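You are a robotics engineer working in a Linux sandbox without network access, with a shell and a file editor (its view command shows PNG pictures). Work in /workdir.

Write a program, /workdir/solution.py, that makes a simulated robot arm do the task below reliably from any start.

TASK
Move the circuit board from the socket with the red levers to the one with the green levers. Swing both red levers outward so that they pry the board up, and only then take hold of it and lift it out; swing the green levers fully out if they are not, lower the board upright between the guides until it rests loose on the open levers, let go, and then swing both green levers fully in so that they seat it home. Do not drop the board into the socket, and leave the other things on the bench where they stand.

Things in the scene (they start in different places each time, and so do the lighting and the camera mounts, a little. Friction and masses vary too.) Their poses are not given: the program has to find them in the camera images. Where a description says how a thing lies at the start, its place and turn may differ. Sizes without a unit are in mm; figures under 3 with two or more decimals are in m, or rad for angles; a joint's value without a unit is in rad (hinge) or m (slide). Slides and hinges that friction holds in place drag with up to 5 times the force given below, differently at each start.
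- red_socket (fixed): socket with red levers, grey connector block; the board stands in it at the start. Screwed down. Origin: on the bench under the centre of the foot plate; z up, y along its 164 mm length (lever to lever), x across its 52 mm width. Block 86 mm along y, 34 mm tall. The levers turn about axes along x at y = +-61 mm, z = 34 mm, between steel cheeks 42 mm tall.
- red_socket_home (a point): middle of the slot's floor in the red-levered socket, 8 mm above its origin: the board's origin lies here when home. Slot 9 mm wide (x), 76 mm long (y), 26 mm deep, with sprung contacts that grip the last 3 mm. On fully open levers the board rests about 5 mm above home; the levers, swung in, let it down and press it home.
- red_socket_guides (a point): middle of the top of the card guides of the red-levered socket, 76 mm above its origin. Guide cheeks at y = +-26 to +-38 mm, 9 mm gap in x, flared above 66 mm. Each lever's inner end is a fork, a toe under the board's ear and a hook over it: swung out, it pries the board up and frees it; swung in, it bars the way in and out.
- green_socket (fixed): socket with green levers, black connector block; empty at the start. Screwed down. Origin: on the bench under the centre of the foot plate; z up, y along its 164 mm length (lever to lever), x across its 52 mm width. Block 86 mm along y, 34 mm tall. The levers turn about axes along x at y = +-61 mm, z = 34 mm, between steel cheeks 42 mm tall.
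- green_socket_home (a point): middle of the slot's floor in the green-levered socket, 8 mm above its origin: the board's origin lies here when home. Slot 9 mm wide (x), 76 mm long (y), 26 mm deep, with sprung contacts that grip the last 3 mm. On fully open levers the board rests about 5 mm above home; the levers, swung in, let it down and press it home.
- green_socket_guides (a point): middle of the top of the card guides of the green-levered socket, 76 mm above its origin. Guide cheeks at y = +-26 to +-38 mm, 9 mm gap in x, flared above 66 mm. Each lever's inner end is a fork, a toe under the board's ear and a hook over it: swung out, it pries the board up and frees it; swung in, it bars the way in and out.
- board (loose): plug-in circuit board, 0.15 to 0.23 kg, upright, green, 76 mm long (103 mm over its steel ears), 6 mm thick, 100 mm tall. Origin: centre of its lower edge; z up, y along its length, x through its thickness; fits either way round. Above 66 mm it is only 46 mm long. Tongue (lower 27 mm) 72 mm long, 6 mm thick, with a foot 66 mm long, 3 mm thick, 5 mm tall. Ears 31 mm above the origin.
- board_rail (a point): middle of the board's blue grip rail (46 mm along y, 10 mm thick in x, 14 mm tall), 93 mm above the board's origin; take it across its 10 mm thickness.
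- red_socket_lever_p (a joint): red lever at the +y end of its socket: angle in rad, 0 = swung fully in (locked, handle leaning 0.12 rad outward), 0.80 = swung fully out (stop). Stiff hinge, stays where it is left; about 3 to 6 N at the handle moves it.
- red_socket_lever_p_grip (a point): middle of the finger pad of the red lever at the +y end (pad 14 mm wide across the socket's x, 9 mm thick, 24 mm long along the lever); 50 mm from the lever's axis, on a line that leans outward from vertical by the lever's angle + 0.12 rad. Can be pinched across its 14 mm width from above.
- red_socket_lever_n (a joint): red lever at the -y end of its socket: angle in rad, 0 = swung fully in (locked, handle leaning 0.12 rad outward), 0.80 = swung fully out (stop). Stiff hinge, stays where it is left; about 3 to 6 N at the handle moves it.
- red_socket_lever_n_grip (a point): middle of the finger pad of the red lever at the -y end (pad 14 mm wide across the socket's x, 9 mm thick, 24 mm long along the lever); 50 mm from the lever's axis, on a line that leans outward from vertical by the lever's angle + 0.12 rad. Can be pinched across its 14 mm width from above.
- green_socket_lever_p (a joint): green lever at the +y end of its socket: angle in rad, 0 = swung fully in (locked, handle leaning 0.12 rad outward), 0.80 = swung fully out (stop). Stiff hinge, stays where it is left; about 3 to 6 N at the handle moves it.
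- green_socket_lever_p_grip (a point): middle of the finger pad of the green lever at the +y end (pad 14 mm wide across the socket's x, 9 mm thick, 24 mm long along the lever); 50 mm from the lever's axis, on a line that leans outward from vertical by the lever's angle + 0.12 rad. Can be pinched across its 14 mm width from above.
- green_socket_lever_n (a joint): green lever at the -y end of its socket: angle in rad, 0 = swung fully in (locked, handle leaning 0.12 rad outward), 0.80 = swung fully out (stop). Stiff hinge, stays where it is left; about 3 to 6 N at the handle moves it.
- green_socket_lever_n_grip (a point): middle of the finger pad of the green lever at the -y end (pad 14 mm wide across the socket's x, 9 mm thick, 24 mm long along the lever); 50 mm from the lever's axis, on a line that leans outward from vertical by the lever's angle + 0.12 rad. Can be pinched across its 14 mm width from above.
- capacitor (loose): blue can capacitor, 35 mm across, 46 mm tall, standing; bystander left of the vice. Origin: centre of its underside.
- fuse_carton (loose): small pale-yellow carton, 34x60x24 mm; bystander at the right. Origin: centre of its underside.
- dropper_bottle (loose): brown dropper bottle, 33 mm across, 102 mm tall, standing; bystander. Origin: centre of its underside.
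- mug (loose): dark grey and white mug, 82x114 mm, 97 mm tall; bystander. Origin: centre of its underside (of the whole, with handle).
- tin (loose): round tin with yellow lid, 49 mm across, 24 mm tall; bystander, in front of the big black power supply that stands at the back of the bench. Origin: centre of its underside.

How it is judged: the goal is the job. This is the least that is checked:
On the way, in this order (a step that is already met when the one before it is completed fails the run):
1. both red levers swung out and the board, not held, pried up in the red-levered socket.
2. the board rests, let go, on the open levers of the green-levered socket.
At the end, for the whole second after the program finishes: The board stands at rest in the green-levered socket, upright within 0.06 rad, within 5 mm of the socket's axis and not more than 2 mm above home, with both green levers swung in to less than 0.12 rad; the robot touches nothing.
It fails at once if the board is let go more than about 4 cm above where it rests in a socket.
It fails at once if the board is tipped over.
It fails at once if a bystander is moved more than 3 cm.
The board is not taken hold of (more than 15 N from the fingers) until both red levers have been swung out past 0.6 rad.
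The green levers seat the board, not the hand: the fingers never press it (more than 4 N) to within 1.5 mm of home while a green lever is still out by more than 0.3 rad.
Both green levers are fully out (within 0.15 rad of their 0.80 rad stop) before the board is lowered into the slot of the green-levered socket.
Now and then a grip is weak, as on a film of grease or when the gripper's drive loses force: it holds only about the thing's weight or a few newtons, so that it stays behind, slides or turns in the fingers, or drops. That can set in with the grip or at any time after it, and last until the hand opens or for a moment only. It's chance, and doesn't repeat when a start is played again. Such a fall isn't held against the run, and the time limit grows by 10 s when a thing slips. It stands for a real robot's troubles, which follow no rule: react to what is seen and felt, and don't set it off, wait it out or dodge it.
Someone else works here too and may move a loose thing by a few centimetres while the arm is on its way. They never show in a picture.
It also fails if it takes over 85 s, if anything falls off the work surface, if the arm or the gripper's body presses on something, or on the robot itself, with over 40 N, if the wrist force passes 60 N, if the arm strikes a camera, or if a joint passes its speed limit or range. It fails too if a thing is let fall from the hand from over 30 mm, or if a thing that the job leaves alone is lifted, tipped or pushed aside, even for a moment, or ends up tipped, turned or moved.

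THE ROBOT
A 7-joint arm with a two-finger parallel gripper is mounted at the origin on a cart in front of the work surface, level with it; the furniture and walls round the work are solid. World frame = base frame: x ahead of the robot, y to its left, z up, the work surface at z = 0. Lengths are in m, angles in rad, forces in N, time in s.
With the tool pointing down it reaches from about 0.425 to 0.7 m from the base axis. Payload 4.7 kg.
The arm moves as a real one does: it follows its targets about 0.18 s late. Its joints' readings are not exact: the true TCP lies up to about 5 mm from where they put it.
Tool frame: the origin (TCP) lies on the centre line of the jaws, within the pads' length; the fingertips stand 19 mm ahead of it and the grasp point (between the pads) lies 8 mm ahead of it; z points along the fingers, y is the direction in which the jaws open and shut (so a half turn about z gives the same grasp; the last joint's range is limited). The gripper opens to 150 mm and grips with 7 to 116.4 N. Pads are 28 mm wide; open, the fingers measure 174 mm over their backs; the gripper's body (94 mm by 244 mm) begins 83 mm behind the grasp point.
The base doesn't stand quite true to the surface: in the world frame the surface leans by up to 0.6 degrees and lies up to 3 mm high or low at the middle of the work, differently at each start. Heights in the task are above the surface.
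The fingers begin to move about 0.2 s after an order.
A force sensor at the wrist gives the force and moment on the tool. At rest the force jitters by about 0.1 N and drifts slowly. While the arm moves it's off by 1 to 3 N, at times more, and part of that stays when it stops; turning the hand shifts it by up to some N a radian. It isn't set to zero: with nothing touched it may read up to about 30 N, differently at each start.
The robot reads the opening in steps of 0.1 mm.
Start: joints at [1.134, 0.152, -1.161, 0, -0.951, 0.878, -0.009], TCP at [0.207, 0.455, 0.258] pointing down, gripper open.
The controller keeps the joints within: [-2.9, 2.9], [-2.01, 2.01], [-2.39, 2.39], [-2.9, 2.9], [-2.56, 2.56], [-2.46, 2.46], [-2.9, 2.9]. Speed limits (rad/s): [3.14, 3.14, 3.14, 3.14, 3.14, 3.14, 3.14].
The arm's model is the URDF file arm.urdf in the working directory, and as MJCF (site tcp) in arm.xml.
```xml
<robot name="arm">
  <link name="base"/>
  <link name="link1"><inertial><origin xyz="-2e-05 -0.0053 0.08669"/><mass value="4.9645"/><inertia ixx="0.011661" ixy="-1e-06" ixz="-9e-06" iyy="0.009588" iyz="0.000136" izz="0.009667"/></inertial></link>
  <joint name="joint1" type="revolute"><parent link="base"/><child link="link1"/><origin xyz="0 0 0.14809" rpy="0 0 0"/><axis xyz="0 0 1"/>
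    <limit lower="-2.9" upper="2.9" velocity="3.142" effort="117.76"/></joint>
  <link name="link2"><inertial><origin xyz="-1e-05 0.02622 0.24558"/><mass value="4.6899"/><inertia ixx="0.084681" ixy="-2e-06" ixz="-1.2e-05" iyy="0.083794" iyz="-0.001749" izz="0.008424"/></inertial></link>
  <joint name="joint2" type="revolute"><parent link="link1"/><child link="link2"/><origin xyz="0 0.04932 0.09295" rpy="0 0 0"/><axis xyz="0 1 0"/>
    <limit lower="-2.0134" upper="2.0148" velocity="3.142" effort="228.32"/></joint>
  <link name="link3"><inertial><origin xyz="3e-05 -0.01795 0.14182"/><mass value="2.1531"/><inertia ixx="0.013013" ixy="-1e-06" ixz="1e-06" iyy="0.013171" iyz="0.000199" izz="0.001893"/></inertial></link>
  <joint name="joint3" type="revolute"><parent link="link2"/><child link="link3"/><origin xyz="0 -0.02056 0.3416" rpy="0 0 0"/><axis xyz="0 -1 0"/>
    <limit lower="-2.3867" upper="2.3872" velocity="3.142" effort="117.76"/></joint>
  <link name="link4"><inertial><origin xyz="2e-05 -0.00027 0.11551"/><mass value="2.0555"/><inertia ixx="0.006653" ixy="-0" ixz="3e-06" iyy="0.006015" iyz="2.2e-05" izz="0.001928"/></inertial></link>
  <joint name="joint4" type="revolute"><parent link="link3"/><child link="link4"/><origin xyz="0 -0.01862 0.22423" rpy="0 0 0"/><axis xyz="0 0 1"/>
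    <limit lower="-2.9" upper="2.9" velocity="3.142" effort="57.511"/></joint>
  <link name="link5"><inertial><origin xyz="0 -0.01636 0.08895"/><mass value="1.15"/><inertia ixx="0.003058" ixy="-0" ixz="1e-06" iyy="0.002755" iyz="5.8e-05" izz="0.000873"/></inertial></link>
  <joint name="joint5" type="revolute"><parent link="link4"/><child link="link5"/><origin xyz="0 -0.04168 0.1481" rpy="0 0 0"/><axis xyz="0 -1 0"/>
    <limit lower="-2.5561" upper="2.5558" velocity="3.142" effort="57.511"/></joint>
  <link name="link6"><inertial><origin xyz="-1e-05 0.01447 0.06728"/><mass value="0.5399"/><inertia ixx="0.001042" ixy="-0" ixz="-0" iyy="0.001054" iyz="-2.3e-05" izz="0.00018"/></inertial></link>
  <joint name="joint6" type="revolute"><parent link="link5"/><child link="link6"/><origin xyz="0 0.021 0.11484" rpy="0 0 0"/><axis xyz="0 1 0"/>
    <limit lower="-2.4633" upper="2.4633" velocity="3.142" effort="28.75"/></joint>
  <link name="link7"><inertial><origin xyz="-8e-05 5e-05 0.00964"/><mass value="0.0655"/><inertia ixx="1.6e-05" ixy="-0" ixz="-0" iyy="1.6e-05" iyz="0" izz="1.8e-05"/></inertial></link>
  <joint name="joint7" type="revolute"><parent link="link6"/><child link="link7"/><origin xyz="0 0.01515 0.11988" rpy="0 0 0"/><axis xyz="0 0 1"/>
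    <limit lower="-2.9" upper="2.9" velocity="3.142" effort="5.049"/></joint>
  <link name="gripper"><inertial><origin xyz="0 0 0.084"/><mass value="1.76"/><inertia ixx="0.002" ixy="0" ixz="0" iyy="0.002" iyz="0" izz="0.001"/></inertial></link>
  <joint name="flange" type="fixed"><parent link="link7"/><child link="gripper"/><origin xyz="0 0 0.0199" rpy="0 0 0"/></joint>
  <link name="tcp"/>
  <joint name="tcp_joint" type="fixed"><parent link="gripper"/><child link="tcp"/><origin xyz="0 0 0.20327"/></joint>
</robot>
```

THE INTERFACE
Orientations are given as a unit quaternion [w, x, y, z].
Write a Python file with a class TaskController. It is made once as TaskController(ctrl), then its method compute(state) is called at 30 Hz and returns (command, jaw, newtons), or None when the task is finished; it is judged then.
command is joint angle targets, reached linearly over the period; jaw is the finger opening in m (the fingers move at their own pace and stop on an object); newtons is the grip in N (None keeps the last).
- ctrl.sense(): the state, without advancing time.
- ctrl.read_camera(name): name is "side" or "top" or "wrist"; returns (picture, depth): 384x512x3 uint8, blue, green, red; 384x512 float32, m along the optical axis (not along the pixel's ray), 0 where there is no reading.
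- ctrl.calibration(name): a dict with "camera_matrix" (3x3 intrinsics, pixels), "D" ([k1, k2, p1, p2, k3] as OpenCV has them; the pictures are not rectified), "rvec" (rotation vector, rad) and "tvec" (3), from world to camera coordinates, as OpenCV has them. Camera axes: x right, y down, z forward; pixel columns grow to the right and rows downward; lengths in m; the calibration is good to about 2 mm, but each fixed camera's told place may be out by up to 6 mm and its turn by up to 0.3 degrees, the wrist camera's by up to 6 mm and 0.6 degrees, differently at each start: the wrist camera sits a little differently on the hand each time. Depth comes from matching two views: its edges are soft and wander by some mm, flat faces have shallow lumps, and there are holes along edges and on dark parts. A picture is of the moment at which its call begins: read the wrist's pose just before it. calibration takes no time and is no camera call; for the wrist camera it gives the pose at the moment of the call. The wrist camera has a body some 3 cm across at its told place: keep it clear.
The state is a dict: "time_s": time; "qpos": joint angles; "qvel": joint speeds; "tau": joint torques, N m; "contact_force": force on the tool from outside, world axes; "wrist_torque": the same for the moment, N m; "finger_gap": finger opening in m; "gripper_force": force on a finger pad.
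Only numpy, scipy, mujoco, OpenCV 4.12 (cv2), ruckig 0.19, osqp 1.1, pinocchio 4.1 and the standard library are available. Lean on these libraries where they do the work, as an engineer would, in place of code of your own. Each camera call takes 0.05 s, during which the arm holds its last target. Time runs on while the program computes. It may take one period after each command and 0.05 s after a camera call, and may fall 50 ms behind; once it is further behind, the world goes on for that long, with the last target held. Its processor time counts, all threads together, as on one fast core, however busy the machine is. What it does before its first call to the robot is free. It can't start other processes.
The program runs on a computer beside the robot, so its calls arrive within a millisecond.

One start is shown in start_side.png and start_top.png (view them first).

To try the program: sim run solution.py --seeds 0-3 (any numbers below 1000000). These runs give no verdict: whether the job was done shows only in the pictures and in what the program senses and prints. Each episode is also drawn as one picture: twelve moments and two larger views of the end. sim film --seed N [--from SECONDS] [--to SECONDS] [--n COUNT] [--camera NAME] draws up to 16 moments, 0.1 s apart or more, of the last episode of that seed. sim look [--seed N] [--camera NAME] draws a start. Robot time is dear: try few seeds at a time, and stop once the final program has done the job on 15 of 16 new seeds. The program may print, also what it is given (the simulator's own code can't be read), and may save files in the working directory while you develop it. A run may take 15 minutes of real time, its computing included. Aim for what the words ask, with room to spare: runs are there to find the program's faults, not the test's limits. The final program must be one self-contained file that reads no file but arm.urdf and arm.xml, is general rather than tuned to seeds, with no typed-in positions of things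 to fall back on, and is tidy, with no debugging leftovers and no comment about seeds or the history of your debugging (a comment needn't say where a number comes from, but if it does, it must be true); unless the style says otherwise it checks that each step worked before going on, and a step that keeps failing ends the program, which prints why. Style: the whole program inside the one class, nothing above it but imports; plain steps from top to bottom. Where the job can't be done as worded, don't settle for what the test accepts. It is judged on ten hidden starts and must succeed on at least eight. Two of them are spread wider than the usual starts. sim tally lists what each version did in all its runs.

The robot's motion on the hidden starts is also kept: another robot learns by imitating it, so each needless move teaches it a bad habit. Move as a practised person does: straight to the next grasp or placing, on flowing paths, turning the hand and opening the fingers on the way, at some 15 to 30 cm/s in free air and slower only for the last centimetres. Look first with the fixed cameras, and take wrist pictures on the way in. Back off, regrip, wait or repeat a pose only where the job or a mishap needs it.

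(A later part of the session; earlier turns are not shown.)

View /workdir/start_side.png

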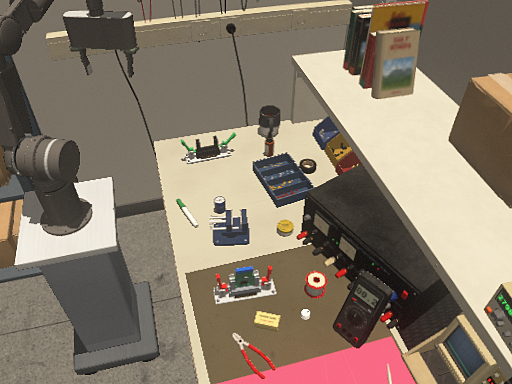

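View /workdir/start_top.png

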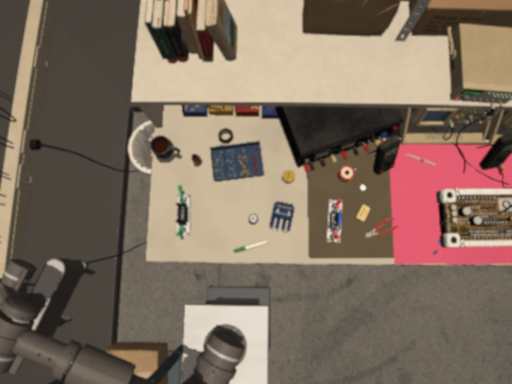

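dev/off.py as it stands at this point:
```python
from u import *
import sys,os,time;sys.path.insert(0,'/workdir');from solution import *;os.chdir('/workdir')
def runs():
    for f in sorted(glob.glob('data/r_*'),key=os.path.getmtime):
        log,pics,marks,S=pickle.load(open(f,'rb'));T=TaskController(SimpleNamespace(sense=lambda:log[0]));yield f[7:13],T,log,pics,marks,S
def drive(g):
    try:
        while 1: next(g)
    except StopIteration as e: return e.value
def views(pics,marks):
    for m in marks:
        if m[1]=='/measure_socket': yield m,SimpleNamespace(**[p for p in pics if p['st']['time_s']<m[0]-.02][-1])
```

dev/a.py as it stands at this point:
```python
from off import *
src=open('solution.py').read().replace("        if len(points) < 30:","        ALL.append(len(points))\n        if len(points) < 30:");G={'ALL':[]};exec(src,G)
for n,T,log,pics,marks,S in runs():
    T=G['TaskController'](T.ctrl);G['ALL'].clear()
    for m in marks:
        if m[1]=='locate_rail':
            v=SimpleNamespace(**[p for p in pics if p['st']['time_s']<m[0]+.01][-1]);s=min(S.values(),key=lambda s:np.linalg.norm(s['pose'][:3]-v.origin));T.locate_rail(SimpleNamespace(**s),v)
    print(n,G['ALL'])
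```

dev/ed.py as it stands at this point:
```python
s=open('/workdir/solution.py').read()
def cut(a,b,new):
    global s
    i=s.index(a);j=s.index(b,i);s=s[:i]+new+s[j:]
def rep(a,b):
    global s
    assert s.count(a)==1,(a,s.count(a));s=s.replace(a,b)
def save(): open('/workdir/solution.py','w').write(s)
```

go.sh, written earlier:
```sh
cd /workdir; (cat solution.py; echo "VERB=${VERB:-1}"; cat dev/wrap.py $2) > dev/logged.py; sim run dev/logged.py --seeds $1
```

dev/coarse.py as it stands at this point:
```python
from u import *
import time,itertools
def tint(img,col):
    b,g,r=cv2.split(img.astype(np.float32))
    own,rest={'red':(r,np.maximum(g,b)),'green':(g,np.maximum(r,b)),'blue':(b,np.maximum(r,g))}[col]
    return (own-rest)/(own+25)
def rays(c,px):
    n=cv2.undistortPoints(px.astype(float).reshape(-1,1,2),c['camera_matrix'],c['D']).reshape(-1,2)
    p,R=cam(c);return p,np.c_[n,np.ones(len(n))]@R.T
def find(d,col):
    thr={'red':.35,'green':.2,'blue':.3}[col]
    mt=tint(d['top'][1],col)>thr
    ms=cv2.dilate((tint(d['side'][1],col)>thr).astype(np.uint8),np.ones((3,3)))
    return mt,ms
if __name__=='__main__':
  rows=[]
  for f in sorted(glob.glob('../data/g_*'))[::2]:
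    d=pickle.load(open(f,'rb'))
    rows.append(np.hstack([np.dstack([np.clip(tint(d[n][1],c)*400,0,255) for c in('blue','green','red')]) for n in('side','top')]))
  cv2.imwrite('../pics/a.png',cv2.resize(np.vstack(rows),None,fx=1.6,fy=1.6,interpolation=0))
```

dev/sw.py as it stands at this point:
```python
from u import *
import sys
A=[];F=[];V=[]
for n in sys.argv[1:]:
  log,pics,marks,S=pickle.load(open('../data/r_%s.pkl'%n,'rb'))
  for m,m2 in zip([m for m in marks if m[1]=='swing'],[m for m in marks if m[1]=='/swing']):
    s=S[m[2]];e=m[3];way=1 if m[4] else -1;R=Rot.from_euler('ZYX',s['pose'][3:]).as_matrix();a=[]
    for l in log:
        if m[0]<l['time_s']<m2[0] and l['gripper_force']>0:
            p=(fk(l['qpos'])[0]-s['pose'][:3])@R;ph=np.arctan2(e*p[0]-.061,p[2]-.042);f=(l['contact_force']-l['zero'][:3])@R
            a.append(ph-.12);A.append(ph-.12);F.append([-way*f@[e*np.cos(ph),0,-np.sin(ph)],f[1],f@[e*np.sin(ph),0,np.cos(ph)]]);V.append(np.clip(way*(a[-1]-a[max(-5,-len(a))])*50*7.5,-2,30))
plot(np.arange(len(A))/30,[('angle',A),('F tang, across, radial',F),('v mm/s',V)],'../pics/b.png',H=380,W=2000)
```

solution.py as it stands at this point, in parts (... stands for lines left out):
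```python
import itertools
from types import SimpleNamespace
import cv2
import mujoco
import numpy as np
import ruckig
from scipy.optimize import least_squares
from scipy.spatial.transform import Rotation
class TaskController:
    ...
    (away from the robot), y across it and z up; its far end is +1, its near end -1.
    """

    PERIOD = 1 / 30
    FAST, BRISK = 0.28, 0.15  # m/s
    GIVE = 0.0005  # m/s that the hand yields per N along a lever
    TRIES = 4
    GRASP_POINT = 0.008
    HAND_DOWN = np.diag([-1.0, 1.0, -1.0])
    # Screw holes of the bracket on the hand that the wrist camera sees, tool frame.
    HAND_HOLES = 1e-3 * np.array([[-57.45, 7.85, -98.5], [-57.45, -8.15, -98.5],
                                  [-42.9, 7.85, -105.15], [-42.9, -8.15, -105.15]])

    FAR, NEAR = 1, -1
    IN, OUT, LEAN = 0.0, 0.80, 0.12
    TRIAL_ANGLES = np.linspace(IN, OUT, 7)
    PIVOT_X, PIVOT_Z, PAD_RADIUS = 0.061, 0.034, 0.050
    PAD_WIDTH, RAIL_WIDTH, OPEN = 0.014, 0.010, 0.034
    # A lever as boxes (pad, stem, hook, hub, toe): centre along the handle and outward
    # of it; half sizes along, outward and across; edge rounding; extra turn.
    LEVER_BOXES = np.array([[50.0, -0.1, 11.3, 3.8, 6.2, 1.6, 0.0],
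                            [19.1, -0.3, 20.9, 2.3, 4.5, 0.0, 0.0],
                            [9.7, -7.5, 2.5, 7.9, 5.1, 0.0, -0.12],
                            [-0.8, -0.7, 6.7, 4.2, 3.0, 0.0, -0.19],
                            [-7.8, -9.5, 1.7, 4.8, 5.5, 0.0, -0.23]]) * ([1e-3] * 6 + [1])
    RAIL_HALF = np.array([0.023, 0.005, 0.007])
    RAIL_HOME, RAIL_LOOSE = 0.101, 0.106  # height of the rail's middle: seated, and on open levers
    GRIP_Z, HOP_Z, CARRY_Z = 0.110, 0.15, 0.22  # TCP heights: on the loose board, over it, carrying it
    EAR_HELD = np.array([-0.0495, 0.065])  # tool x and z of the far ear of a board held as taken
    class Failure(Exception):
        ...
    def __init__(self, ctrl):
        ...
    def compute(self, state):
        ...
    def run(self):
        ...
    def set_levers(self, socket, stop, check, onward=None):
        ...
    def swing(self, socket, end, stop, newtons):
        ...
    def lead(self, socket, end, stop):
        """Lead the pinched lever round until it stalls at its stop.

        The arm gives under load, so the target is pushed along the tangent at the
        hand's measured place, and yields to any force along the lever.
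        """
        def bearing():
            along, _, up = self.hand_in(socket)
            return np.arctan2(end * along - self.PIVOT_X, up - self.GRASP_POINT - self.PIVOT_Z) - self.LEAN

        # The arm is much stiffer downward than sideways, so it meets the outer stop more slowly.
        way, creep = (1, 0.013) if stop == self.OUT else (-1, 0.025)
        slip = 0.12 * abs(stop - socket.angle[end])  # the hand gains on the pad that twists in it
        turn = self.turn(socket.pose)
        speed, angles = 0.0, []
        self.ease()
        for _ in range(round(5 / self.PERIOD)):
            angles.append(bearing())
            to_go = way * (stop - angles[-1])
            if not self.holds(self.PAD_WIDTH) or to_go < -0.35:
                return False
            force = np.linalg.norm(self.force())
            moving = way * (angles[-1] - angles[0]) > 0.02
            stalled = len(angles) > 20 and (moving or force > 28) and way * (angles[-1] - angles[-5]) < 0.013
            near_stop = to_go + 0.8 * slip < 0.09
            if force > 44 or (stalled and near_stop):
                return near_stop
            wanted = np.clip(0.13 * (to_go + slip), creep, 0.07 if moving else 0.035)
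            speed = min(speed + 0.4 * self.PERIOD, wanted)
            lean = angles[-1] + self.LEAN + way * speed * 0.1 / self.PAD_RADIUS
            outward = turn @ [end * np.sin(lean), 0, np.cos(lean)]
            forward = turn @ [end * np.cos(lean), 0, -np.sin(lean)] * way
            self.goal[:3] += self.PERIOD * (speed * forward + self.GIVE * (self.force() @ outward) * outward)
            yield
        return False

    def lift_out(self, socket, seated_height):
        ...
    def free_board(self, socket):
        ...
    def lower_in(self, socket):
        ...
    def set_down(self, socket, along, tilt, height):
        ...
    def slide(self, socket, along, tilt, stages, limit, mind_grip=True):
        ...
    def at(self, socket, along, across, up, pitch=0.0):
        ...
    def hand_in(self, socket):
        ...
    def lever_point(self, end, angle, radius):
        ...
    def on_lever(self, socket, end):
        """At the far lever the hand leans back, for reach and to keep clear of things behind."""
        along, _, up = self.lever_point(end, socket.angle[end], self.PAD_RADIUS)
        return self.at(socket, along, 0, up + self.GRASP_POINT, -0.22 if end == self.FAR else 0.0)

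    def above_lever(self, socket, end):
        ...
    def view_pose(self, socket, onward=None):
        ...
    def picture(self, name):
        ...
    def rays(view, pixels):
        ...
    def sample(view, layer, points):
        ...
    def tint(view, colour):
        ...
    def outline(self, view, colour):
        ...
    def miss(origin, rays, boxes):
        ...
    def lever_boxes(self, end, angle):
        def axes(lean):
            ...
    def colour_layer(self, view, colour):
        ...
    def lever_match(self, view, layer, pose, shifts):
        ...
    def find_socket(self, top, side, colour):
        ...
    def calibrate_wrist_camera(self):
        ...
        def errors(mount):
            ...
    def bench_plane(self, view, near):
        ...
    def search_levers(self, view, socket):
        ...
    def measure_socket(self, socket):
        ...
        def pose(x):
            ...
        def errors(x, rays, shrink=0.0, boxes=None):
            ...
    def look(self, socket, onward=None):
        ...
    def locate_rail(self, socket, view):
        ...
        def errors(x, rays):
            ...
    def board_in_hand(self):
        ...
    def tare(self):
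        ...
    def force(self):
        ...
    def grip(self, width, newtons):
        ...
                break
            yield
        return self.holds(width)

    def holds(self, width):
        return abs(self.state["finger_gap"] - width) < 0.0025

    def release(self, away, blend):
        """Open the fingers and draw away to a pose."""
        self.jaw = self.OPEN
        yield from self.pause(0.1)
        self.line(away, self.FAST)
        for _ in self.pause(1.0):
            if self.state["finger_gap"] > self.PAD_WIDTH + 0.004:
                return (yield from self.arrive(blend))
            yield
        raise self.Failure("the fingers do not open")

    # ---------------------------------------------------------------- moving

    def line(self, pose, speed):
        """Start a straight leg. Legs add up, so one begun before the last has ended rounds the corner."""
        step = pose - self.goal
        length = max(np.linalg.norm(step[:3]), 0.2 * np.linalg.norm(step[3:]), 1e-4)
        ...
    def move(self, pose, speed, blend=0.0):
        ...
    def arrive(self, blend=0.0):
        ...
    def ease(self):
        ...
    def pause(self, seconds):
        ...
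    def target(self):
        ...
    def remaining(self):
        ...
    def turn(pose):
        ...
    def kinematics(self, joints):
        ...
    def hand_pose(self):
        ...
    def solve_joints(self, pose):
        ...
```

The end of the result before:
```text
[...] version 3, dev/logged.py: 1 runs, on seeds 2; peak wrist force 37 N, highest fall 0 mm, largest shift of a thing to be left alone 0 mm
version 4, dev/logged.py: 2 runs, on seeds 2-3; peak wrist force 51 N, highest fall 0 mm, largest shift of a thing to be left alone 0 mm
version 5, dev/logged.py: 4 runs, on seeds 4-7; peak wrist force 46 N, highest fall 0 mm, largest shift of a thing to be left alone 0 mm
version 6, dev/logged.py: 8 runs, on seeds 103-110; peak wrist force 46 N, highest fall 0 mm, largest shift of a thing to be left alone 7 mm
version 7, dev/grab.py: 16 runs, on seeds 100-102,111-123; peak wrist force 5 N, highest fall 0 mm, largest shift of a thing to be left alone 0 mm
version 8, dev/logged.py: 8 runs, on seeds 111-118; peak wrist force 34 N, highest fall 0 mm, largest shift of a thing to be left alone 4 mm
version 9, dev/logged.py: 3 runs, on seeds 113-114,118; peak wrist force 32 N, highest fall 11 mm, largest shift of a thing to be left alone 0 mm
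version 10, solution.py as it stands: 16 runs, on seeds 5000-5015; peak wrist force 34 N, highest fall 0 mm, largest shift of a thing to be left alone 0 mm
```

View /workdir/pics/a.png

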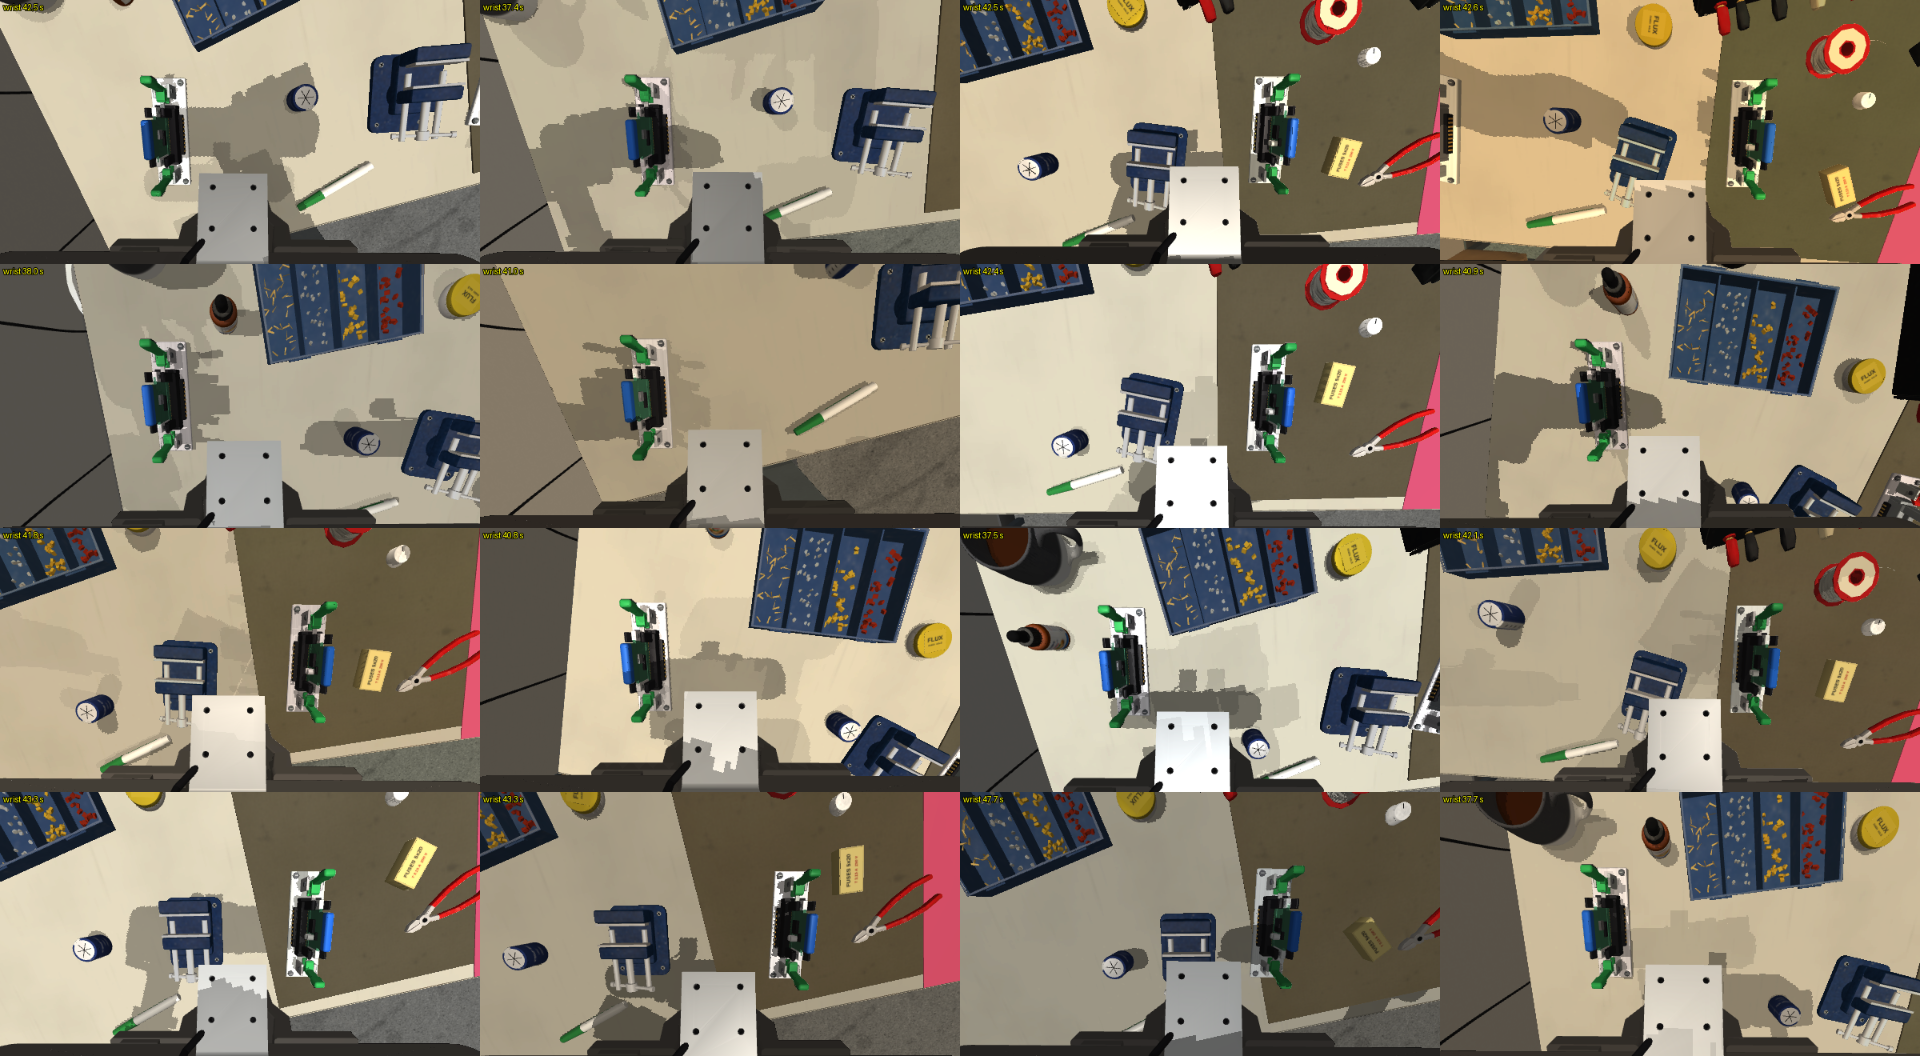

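```bash
cd /workdir/dev; cat > a.py <<'E'
from off import *
o=[]
for n,T,log,pics,marks,S in runs():
    V=list(views(pics,marks));out=[]
    for m,v in V:
        s=S[m[2]];R=T.turn(s['pose']);row,col=np.nonzero(v.depth>.15);P=(v.origin+T.rays(v,np.c_[col,row])*v.depth[row,col,None]-s['pose'][:3])@R
        P=P[(P[:,2]>.04)&(P[:,2]<.13)&(P[:,0]>.06)&~((abs(P[:,1])<.014)&(P[:,0]<.12))]
        d=np.linalg.norm(P[:,:2]-[.101,0],axis=1)
        if len(d)>30 and np.sort(d)[25]<.06: out.append((m[2],round(m[0]),(P[np.argsort(d)[25]]*1e3).round(),(np.median(P[(d<.1)&(P[:,2]>.088)],0)*1e3).round(1)));o.append((n,v.image[:240,90:410].copy()))
    if out: print(n,*out,sep='\n   ')
I=[cv2.putText(i,n,(5,230),0,.6,(0,0,255),2) for n,i in o];I+=[I[0]*0]*(-len(I)%5)
cv2.imwrite('pics/a.png',np.vstack([np.hstack(I[i:i+5]) for i in range(0,len(I),5)]))
E
python3 a.py 2>/dev/null
```

View /workdir/pics/a.png

```text
345748
   ('red', 15, array([118., -39.,  44.]), array([129. , -47.1,  94.9]))
312122
   ('green', 2, array([134.,  42.,  47.]), array([127.5, -74.7,  96. ]))
   ('green', 13, array([142.,  33.,  56.]), array([126.2, -76.8,  95.1]))
   ('green', 46, array([141.,  34.,  44.]), array([nan, nan, nan]))
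314973
   ('green', 2, array([125.,  12.,  44.]), array([139.2,  14.7,  94.9]))
   ('green', 11, array([129.,   6.,  40.]), array([nan, nan, nan]))
   ('red', 12, array([154., -13.,  41.]), array([nan, nan, nan]))
   ('green', 39, array([128.,   9.,  50.]), array([nan, nan, nan]))
328941
   ('red', 13, array([154.,  -2.,  50.]), array([nan, nan, nan]))
309123
   ('green', 2, array([121.,  -9.,  55.]), array([123.7,  65.4,  94.9]))
   ('green', 11, array([122., -21.,  45.]), array([115.8,  80.6,  93.8]))
   ('red', 13, array([130., -19.,  47.]), array([nan, nan, nan]))
   ('green', 46, array([123., -21.,  56.]), array([117.4,  76.7,  92.9]))
305933
   ('red', 14, array([116., -33.,  59.]), array([133.7,  43.5,  94.3]))
324219
   ('green', 2, array([143.,  -5.,  41.]), array([144.6, -20.1,  91.4]))
   ('green', 41, array([144., -15.,  41.]), array([nan, nan, nan]))
314134
   ('red', 13, array([151.,  19.,  45.]), array([nan, nan, nan]))
348835
   ('red', 13, array([144.,  -7.,  51.]), array([nan, nan, nan]))
327292
   ('red', 12, array([137.,  -7.,  42.]), array([nan, nan, nan]))
```

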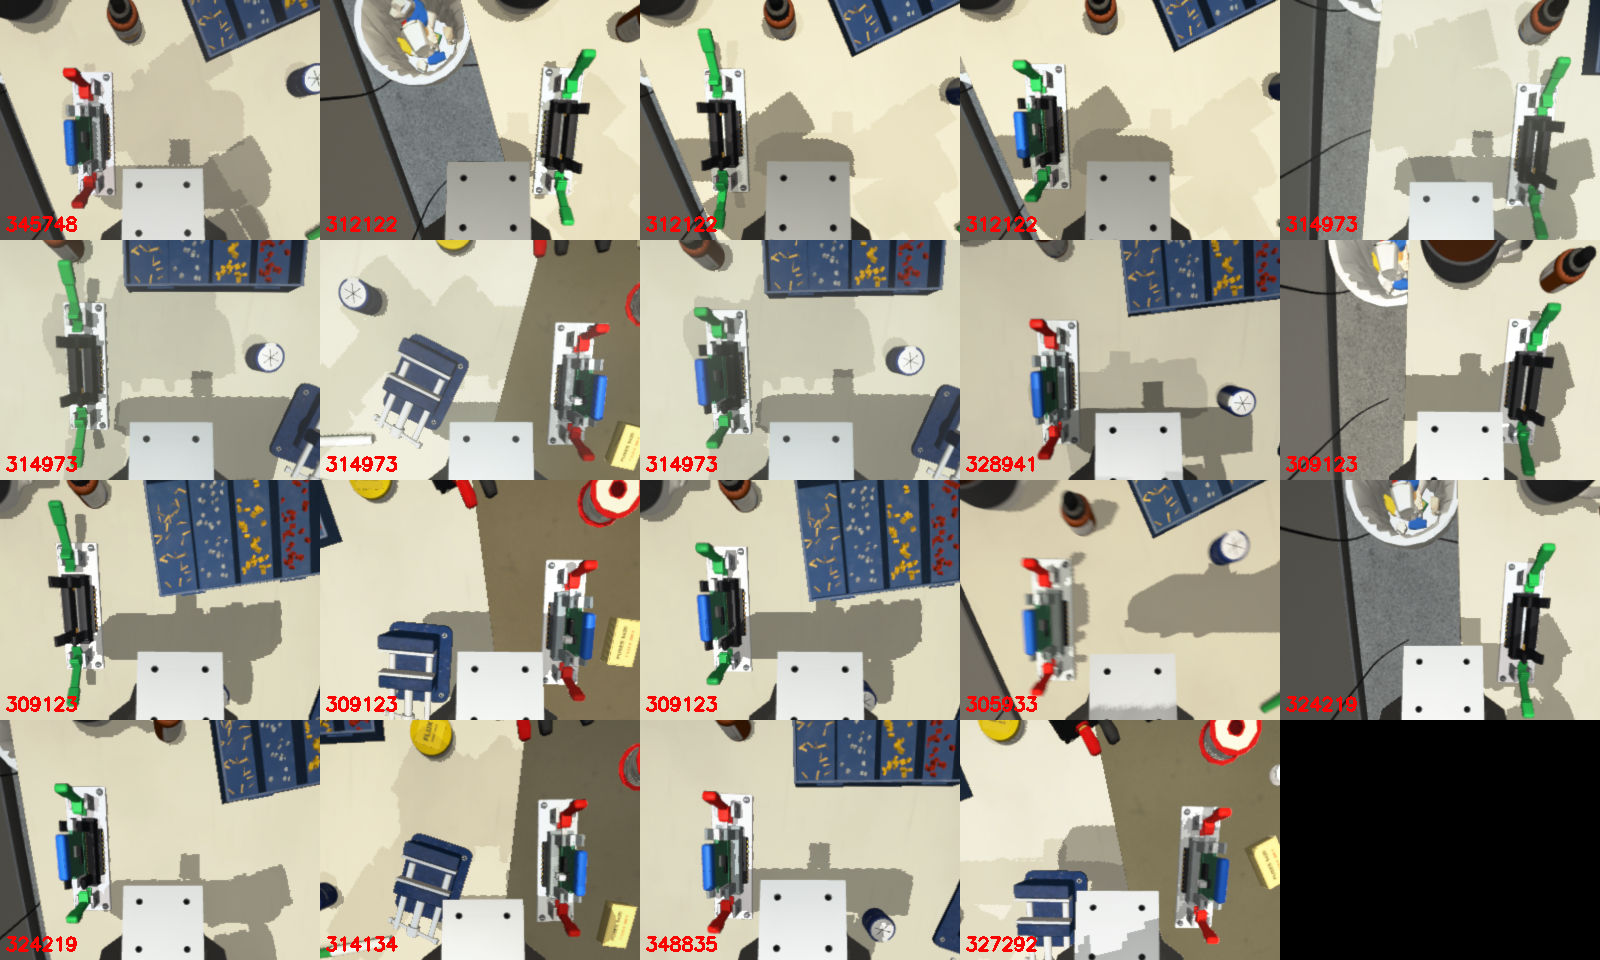

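```bash
cd /workdir/dev; python3 - <<'E'
from ed import *
rep("    GRASP_POINT = 0.008\n","")
rep("    PAD_WIDTH, RAIL_WIDTH, OPEN = 0.014, 0.010, 0.034\n",'''    PAD_WIDTH, RAIL_WIDTH, AJAR, OPEN = 0.014, 0.010, 0.022, 0.030
    # The TCP's place from a lever's pad: inboard, so that the fingers do not reach past the lever's tip.
    PINCH = {FAR: np.array([-0.010, 0, 0.012]), NEAR: np.array([0.004, 0, 0.012])}
''')
rep("along, _, up = self.hand_in(socket)\n            return np.arctan2(end * along - self.PIVOT_X, up - self.GRASP_POINT - self.PIVOT_Z)","along, _, up = self.hand_in(socket) - self.PINCH[end]\n            return np.arctan2(end * along - self.PIVOT_X, up - self.PIVOT_Z)")
rep('''        along, _, up = self.lever_point(end, socket.angle[end], self.PAD_RADIUS)
        return self.at(socket, along, 0, up + self.GRASP_POINT,''','''        place = self.lever_point(end, socket.angle[end], self.PAD_RADIUS) + self.PINCH[end]
        return self.at(socket, *place,''')
cut("    def release","        raise self.Failure(\"the fingers do",'''    def release(self, away, blend):
        """Let go and draw away to a pose; the fingers open further only once they are clear."""
        self.jaw = self.AJAR
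        yield from self.pause(0.1)
        self.line(away, self.FAST)
        for _ in self.pause(1.0):
            if self.state["finger_gap"] > self.PAD_WIDTH + 0.003:
                yield from self.arrive(blend)
                self.jaw = self.OPEN
                return
            yield
''')
save()
E
cat > env.py <<'E'
from off import *
for n,T,log,pics,marks,S in runs():
  if n in sys.argv[1:] or (sys.argv[1]=='new' and time.time()-os.path.getmtime('data/r_%s.pkl'%n)<float(sys.argv[2])):
    o=[]
    for m,m2 in zip([m for m in marks if m[1]=='swing'],[m for m in marks if m[1]=='/swing']):
        s=S[m[2]];R=T.turn(s['pose']);C=[];g=[0]
        for l in log:
            if m[0]<l['time_s']<m2[0]+.3:
                p,Q=fk(l['qpos']);h=l['finger_gap']/2+.012
                C+=[(p+Q@[a,b,.019]-s['pose'][:3])@R for a in(-.014,.014) for b in(-h,h)]
                if l['finger_gap']>.0205 and l['jaw']>0: g.append(l['gripper_force'])
        C=np.array(C);C=C[C[:,2]<.075];o.append('%s%+d r%.0f g%.0f'%(m[2][0],m[3],np.hypot(*C[:,:2].T).max()*1e3,max(g)))
    print(n,o)
E
python3 env.py 309123 305933 314973; for s in 109 112 103; do bash go.sh $s | grep -v -e coarse -e drawn -e 'slide.*free' -e locate -e in_hand; done; python3 env.py 309123 305933 314973; sim tally | tail -2; python3 sw.py 309123 305933
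```

View /workdir/pics/b.png

```text
314973 ['g+1 r123 g0', 'g-1 r127 g0', 'r+1 r132 g0', 'r-1 r133 g0', 'g-1 r117 g0', 'g+1 r127 g0']
309123 ['g+1 r126 g0', 'g-1 r129 g0', 'r+1 r130 g0', 'r-1 r131 g0', 'g-1 r117 g0', 'g+1 r126 g0']
305933 ['g+1 r125 g0', 'g-1 r127 g0', 'r+1 r128 g0', 'r-1 r131 g0', 'g-1 r117 g0', 'g+1 r125 g0']
seed 109: ran (40.42 s)
  peaks (forces smoothed over 0.04 s; joint_speed as a share of its limit): {'wrist_N': 31.22, 'joint_speed': 0.18}
  printed:
    2.33 /measure_socket green -> True [ 0.6076  0.1605 -0.0009 -0.0085 -0.     -0.0147] [0.2861 0.3721]
    5.73 /swing green 1 0.8 25 -> True Fmax 30 
    9.80 /swing green -1 0.8 25 -> True Fmax 19 
    10.98 /measure_socket green -> True [ 0.6091  0.1615 -0.0011 -0.0096 -0.0007 -0.0124] [0.8 0.8]
    12.50 /measure_socket red -> True [ 0.5132 -0.4056  0.006  -0.1321 -0.0016 -0.0148] [0. 0.]
    16.07 /swing red 1 0.8 25 -> True Fmax 25 
    20.67 /swing red -1 0.8 25 -> True Fmax 22 
    23.58 /lift_out red 0.09857353338430289 -> None Fmax 4 
    28.75 /slide green 0.0 -0.0 ((0.13896446194726017, 0.055, 0.002), (0.11696446194726016, 0.03, 0.001), (0.10896446194726016, 0.015, 0.0)) 7 -> blocked Fmax 6 
    29.18 /lower_in green -> None Fmax 7 
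    33.17 /swing green -1 0.0 25 -> True Fmax 16 
    37.63 /swing green 1 0.0 25 -> True Fmax 27 
    39.12 /measure_socket green -> True [ 0.6092  0.1616 -0.0011 -0.0079 -0.0005 -0.013 ] [0. 0.]
    Done: the board is seated in the green socket.
    r_309123 mount [-0.006   0.0012  0.0025 -0.0081] 
1 run
seed 112: ran (41.08 s)
  peaks (forces smoothed over 0.04 s; joint_speed as a share of its limit): {'wrist_N': 23.1, 'joint_speed': 0.26}
  printed:
    3.60 /measure_socket green -> True [ 0.4525 -0.3814 -0.0015 -0.1767 -0.0038 -0.0092] [0.5932 0.0867]
    6.50 /swing green 1 0.8 25 -> True Fmax 22 
    10.77 /swing green -1 0.8 25 -> True Fmax 24 
    11.95 /measure_socket green -> True [ 0.4526 -0.3786 -0.0016 -0.1783 -0.0029 -0.0087] [0.781  0.7935]
    13.60 /measure_socket red -> True [ 0.5656  0.2158 -0.0057 -0.3512  0.0005 -0.0043] [0.0037 0.0043]
    17.17 /swing red 1 0.8 25 -> True Fmax 24 
    21.43 /swing red -1 0.8 25 -> True Fmax 22 
    24.35 /lift_out red 0.1014747136433323 -> None Fmax 4 
    30.18 /lower_in green -> None Fmax 8 
    34.27 /swing green -1 0.0 25 -> True Fmax 21 
    38.27 /swing green 1 0.0 25 -> True Fmax 19 
    39.78 /measure_socket green -> True [ 0.4519 -0.38   -0.0018 -0.1784 -0.0044 -0.009 ] [0. 0.]
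    Done: the board is seated in the green socket.
    r_305933 mount [-0.0037  0.0005  0.0017  0.0054] 
1 run
seed 103: ran (41.88 s)
  peaks (forces smoothed over 0.04 s; joint_speed as a share of its limit): {'wrist_N': 31.66, 'joint_speed': 0.23}
  printed:
    2.13 /measure_socket green -> True [ 0.5191  0.1005 -0.0041  0.1     0.0077 -0.0002] [0.5509 0.4111]
    5.23 /swing green 1 0.8 25 -> True Fmax 28 
    9.17 /swing green -1 0.8 25 -> True Fmax 20 
    10.35 /measure_socket green -> True [ 0.5218  0.1029 -0.0038  0.1003  0.007   0.0029] [0.8    0.7919]
    11.60 /measure_socket red -> True [ 0.5278 -0.399  -0.0027  0.2374  0.0047 -0.0046] [0. 0.]
    15.30 /swing red 1 0.8 25 -> True Fmax 30 
    19.63 /swing red -1 0.8 25 -> True Fmax 24 
    22.12 /slide red 0.0014037827645810661 0.0 ((0.125, 0.05, 0.004), (0.22, 0.15, 0.015)) -18 -> weak Fmax 5 
    25.75 /lift_out red 0.09885162053615774 -> None Fmax 5 
    30.68 /slide green 0.0 -0.0 ((0.1376793681195884, 0.055, 0.002), (0.11567936811958839, 0.03, 0.001), (0.10767936811958838, 0.015, 0.0)) 7 -> blocked Fmax 8 
    31.12 /lower_in green -> None Fmax 8 
    35.00 /swing green -1 0.0 25 -> True Fmax 15 
    39.07 /swing green 1 0.0 25 -> True Fmax 23 
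    40.58 /measure_socket green -> True [ 0.5222  0.103  -0.0036  0.0998  0.0064  0.003 ] [0.     0.0032]
    Done: the board is seated in the green socket.
    r_314973 mount [-0.0032 -0.0018  0.0005 -0.0028] 
1 run
309123 ['g+1 r116 g2', 'g-1 r124 g0', 'r+1 r121 g0', 'r-1 r125 g1', 'g-1 r113 g0', 'g+1 r117 g0']
305933 ['g+1 r115 g0', 'g-1 r122 g0', 'r+1 r119 g1', 'r-1 r125 g0', 'g-1 r113 g0', 'g+1 r117 g0']
314973 ['g+1 r111 g0', 'g-1 r124 g0', 'r+1 r118 g2', 'r-1 r126 g0', 'g-1 r113 g0', 'g+1 r118 g0']
version 11, dev/logged.py: 3 runs, on seeds 103,109,112; peak wrist force 32 N, highest fall 0 mm, largest shift of a thing to be left alone 0 mm
The program as it stands hasn't run.
```

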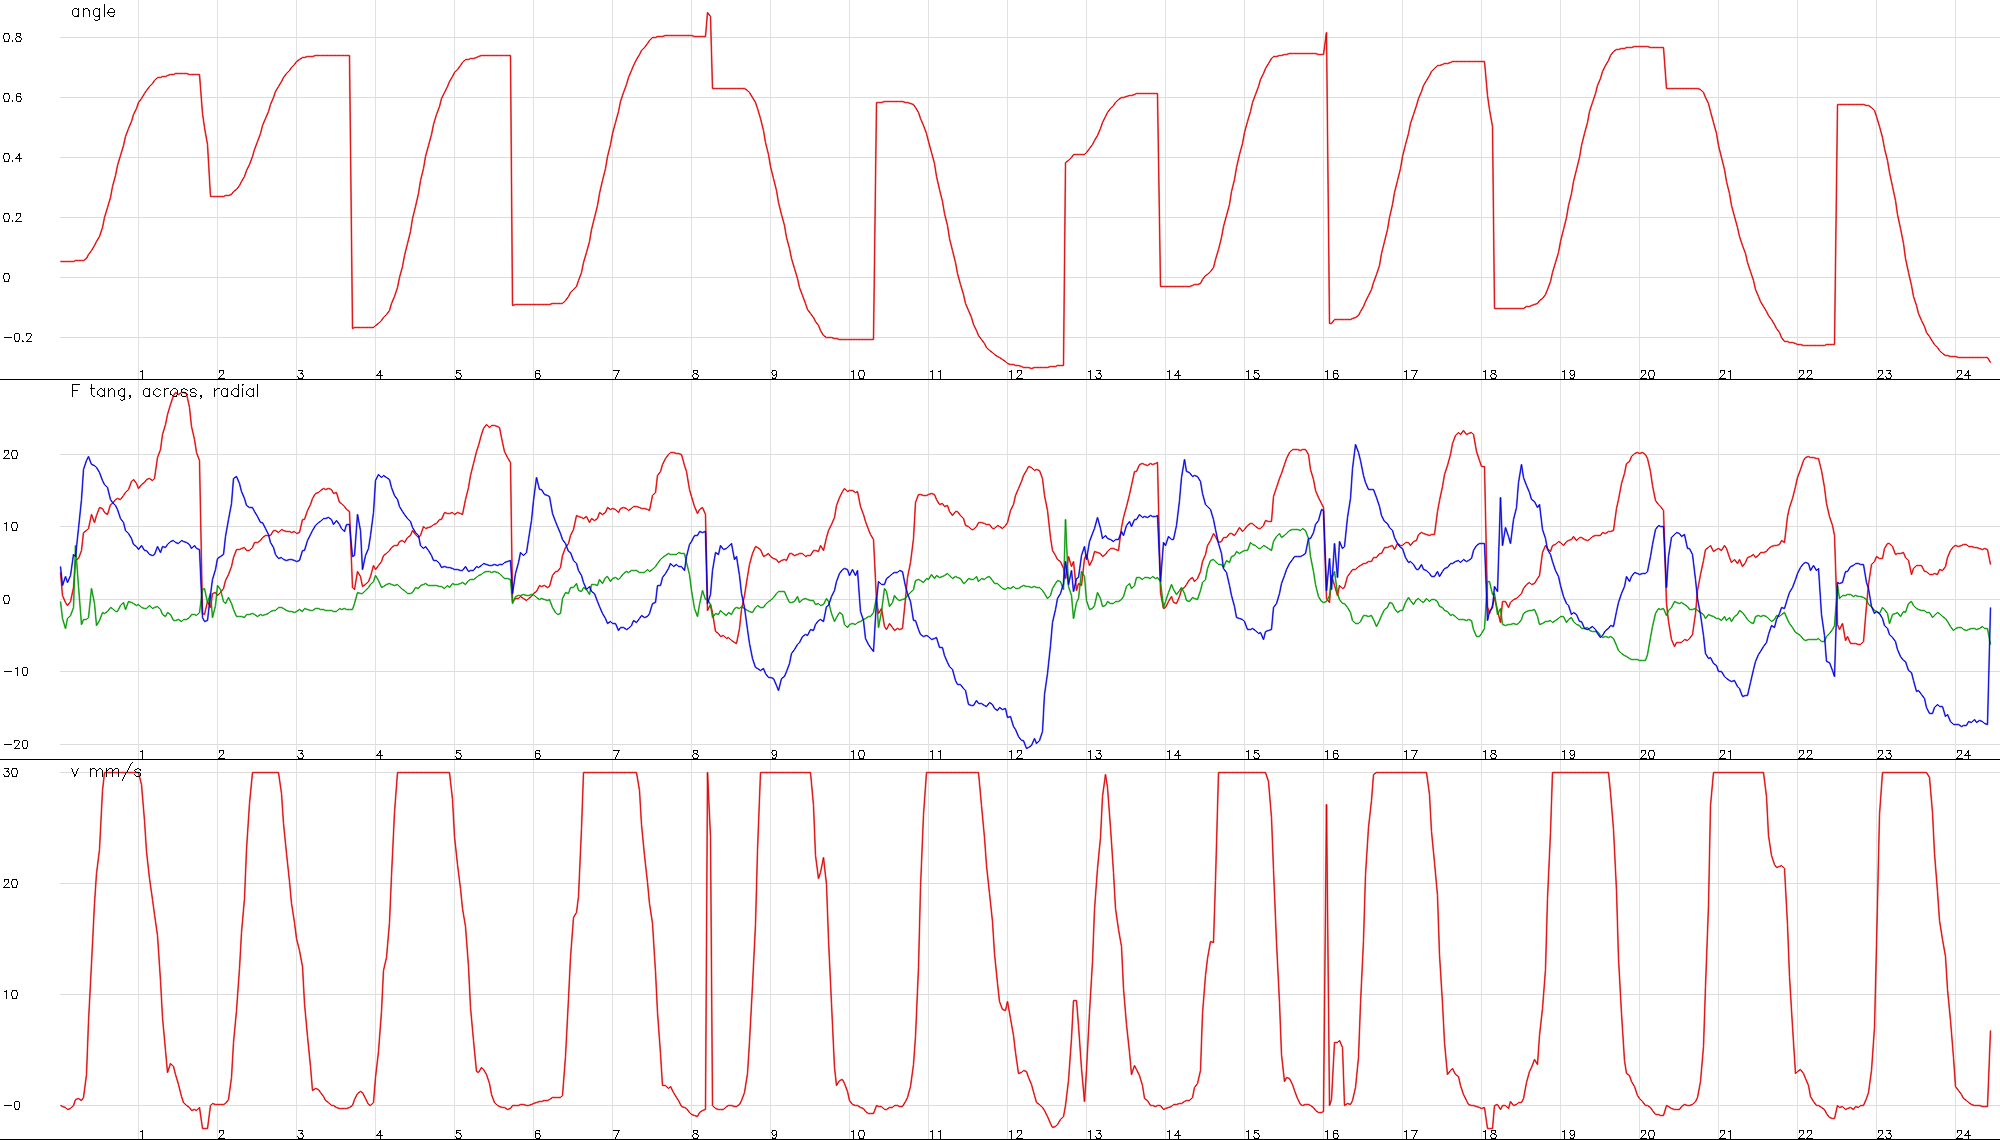

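```bash
cd /workdir/dev; python3 - <<'E'
from ed import *
rep("inboard, so that the fingers do not reach past the lever's tip.","inboard, to keep the fingers from things beyond the lever's tip.")
rep("(-1, 0.025)","(-1, 0.03)")
save()
E
cd ..; sim run solution.py --seeds 6000-6007 | grep -v -e 'printed:' -e drawn | sed 's/peaks (.*)://' | paste - - -; sim tally | tail -1
```

```text
seed 6000: ran (41.28 s)	   {'wrist_N': 32.7, 'joint_speed': 0.23}	    Done: the board is seated in the green socket.
seed 6001: ran (39.98 s)	   {'wrist_N': 35.88, 'joint_speed': 0.2}	    Done: the board is seated in the green socket.
seed 6002: ran (40.92 s)	   {'wrist_N': 28.98, 'joint_speed': 0.27}	    Done: the board is seated in the green socket.
seed 6003: ran (40.08 s)	   {'wrist_N': 24.05, 'joint_speed': 0.26}	    Done: the board is seated in the green socket.
seed 6004: ran (40.65 s)	   {'wrist_N': 30.41, 'joint_speed': 0.26}	    Done: the board is seated in the green socket.
seed 6005: ran (44.15 s)	   {'wrist_N': 29.49, 'joint_speed': 0.3}	    Done: the board is seated in the green socket.
seed 6006: ran (37.18 s)	   {'wrist_N': 31.83, 'joint_speed': 0.28}	    Done: the board is seated in the green socket.
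seed 6007: ran (42.75 s)	   {'wrist_N': 28.94, 'joint_speed': 0.28}	    Done: the board is seated in the green socket.
8 run		
version 12, solution.py as it stands: 8 runs, on seeds 6000-6007; peak wrist force 36 N, highest fall 0 mm, largest shift of a thing to be left alone 0 mm
```

```bash
cd /workdir; sim run solution.py --seeds 6008-6015 | grep -v -e 'printed:' -e drawn | sed 's/peaks (.*)://' | paste - - -; sim tally | tail -1; grep -n -i -e seed -e 'mark(' -e pickle -e 'self.raw' -e 'print(' solution.py; python3 - <<'E'
import cv2,glob,numpy as np
f=sorted(glob.glob('pics/film_*_60??.png'),key=lambda s:s[-8:]);I=[cv2.resize(cv2.imread(x)[675:1005,:600],None,fx=.8,fy=.8) for x in f][:16]
cv2.imwrite('pics/a.png',np.vstack([np.hstack(I[i:i+4]) for i in range(0,16,4)]))
E
```

View /workdir/pics/a.png

```text
seed 6008: ran (38.55 s)	   {'wrist_N': 32.52, 'joint_speed': 0.24}	    Done: the board is seated in the green socket.
seed 6009: ran (41.98 s)	   {'wrist_N': 31.64, 'joint_speed': 0.26}	    Done: the board is seated in the green socket.
seed 6010: ran (40.65 s)	   {'wrist_N': 32.32, 'joint_speed': 0.25}	    Done: the board is seated in the green socket.
seed 6011: ran (41.58 s)	   {'wrist_N': 32.42, 'joint_speed': 0.32}	    Done: the board is seated in the green socket.
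seed 6012: ran (39.78 s)	   {'wrist_N': 28.65, 'joint_speed': 0.21}	    Done: the board is seated in the green socket.
seed 6013: ran (39.68 s)	   {'wrist_N': 29.04, 'joint_speed': 0.18}	    Done: the board is seated in the green socket.
seed 6014: ran (39.08 s)	   {'wrist_N': 34.09, 'joint_speed': 0.18}	    Done: the board is seated in the green socket.
seed 6015: ran (41.52 s)	   {'wrist_N': 30.78, 'joint_speed': 0.29}	    Done: the board is seated in the green socket.
8 run		
version 12, solution.py as it stands: 16 runs, on seeds 6000-6015; peak wrist force 36 N, highest fall 0 mm, largest shift of a thing to be left alone 0 mm
75:            print(f"Stopped: {reason}")
108:        print("Done: the board is seated in the green socket.")
```

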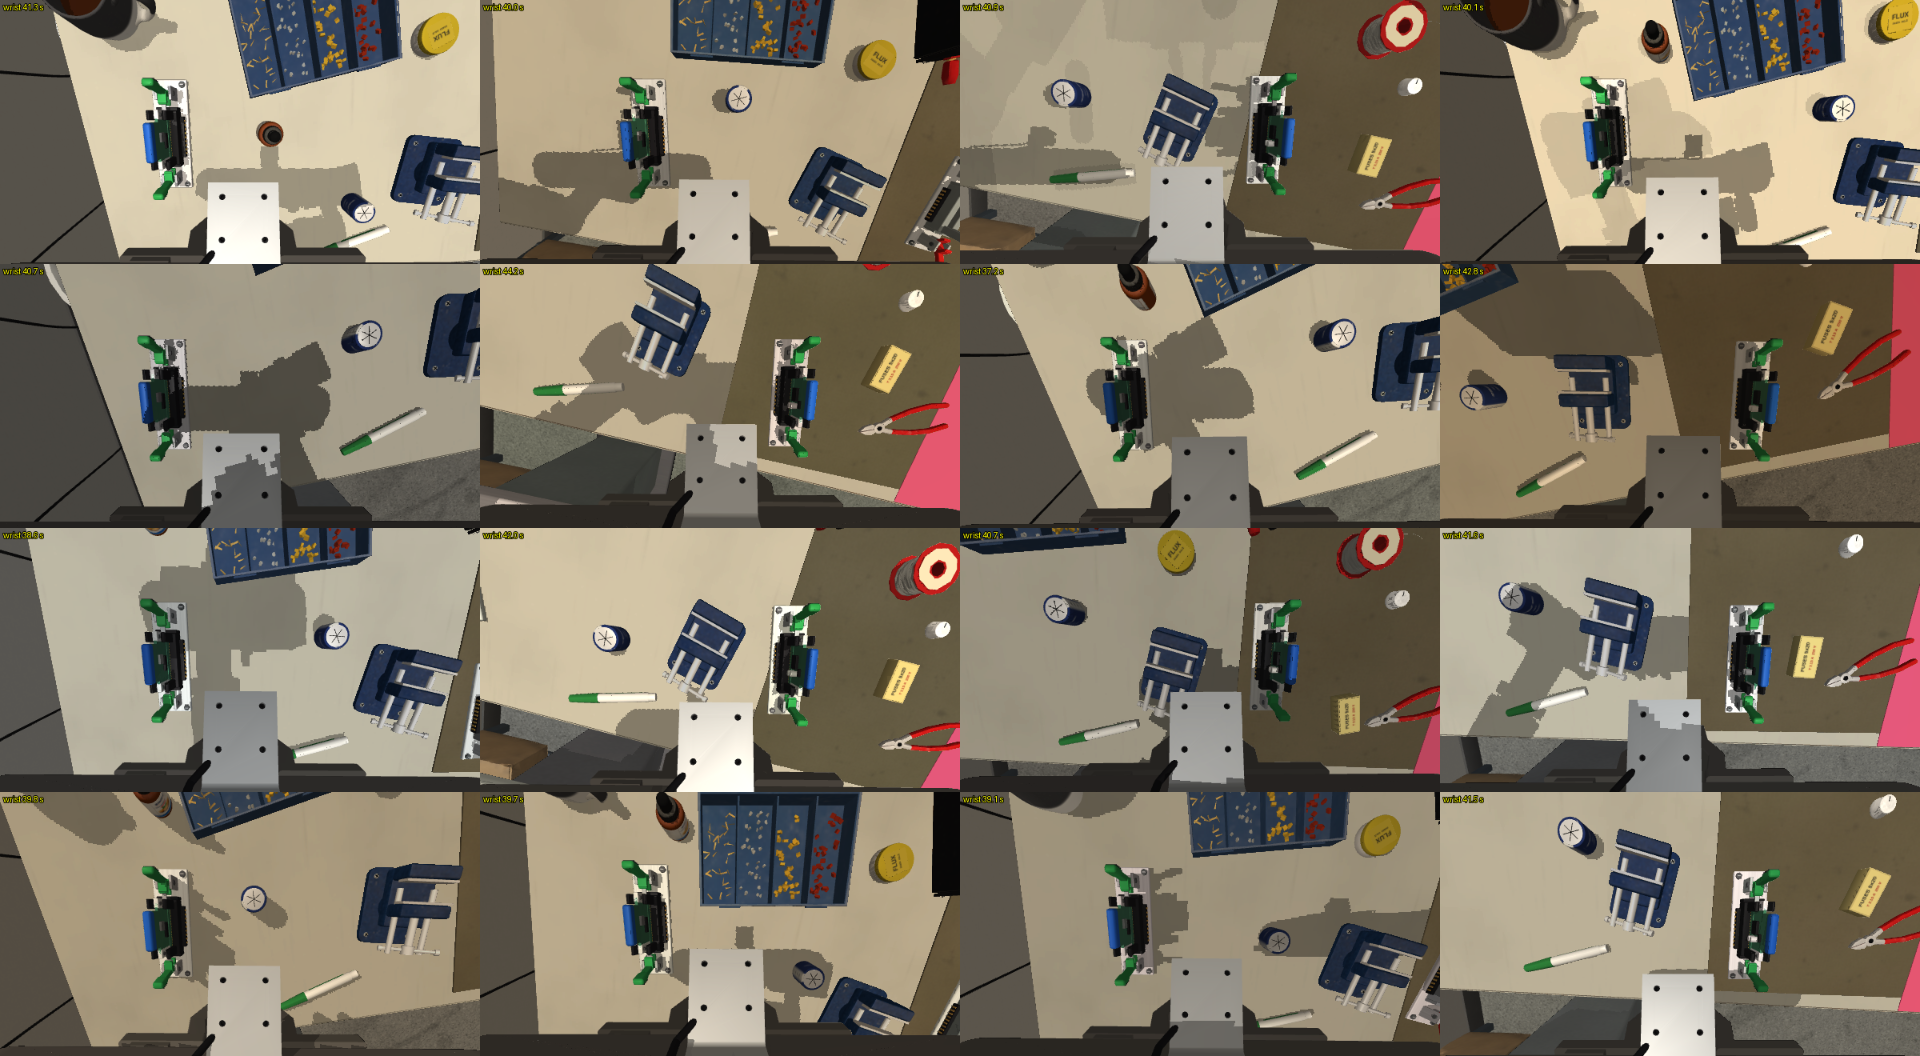

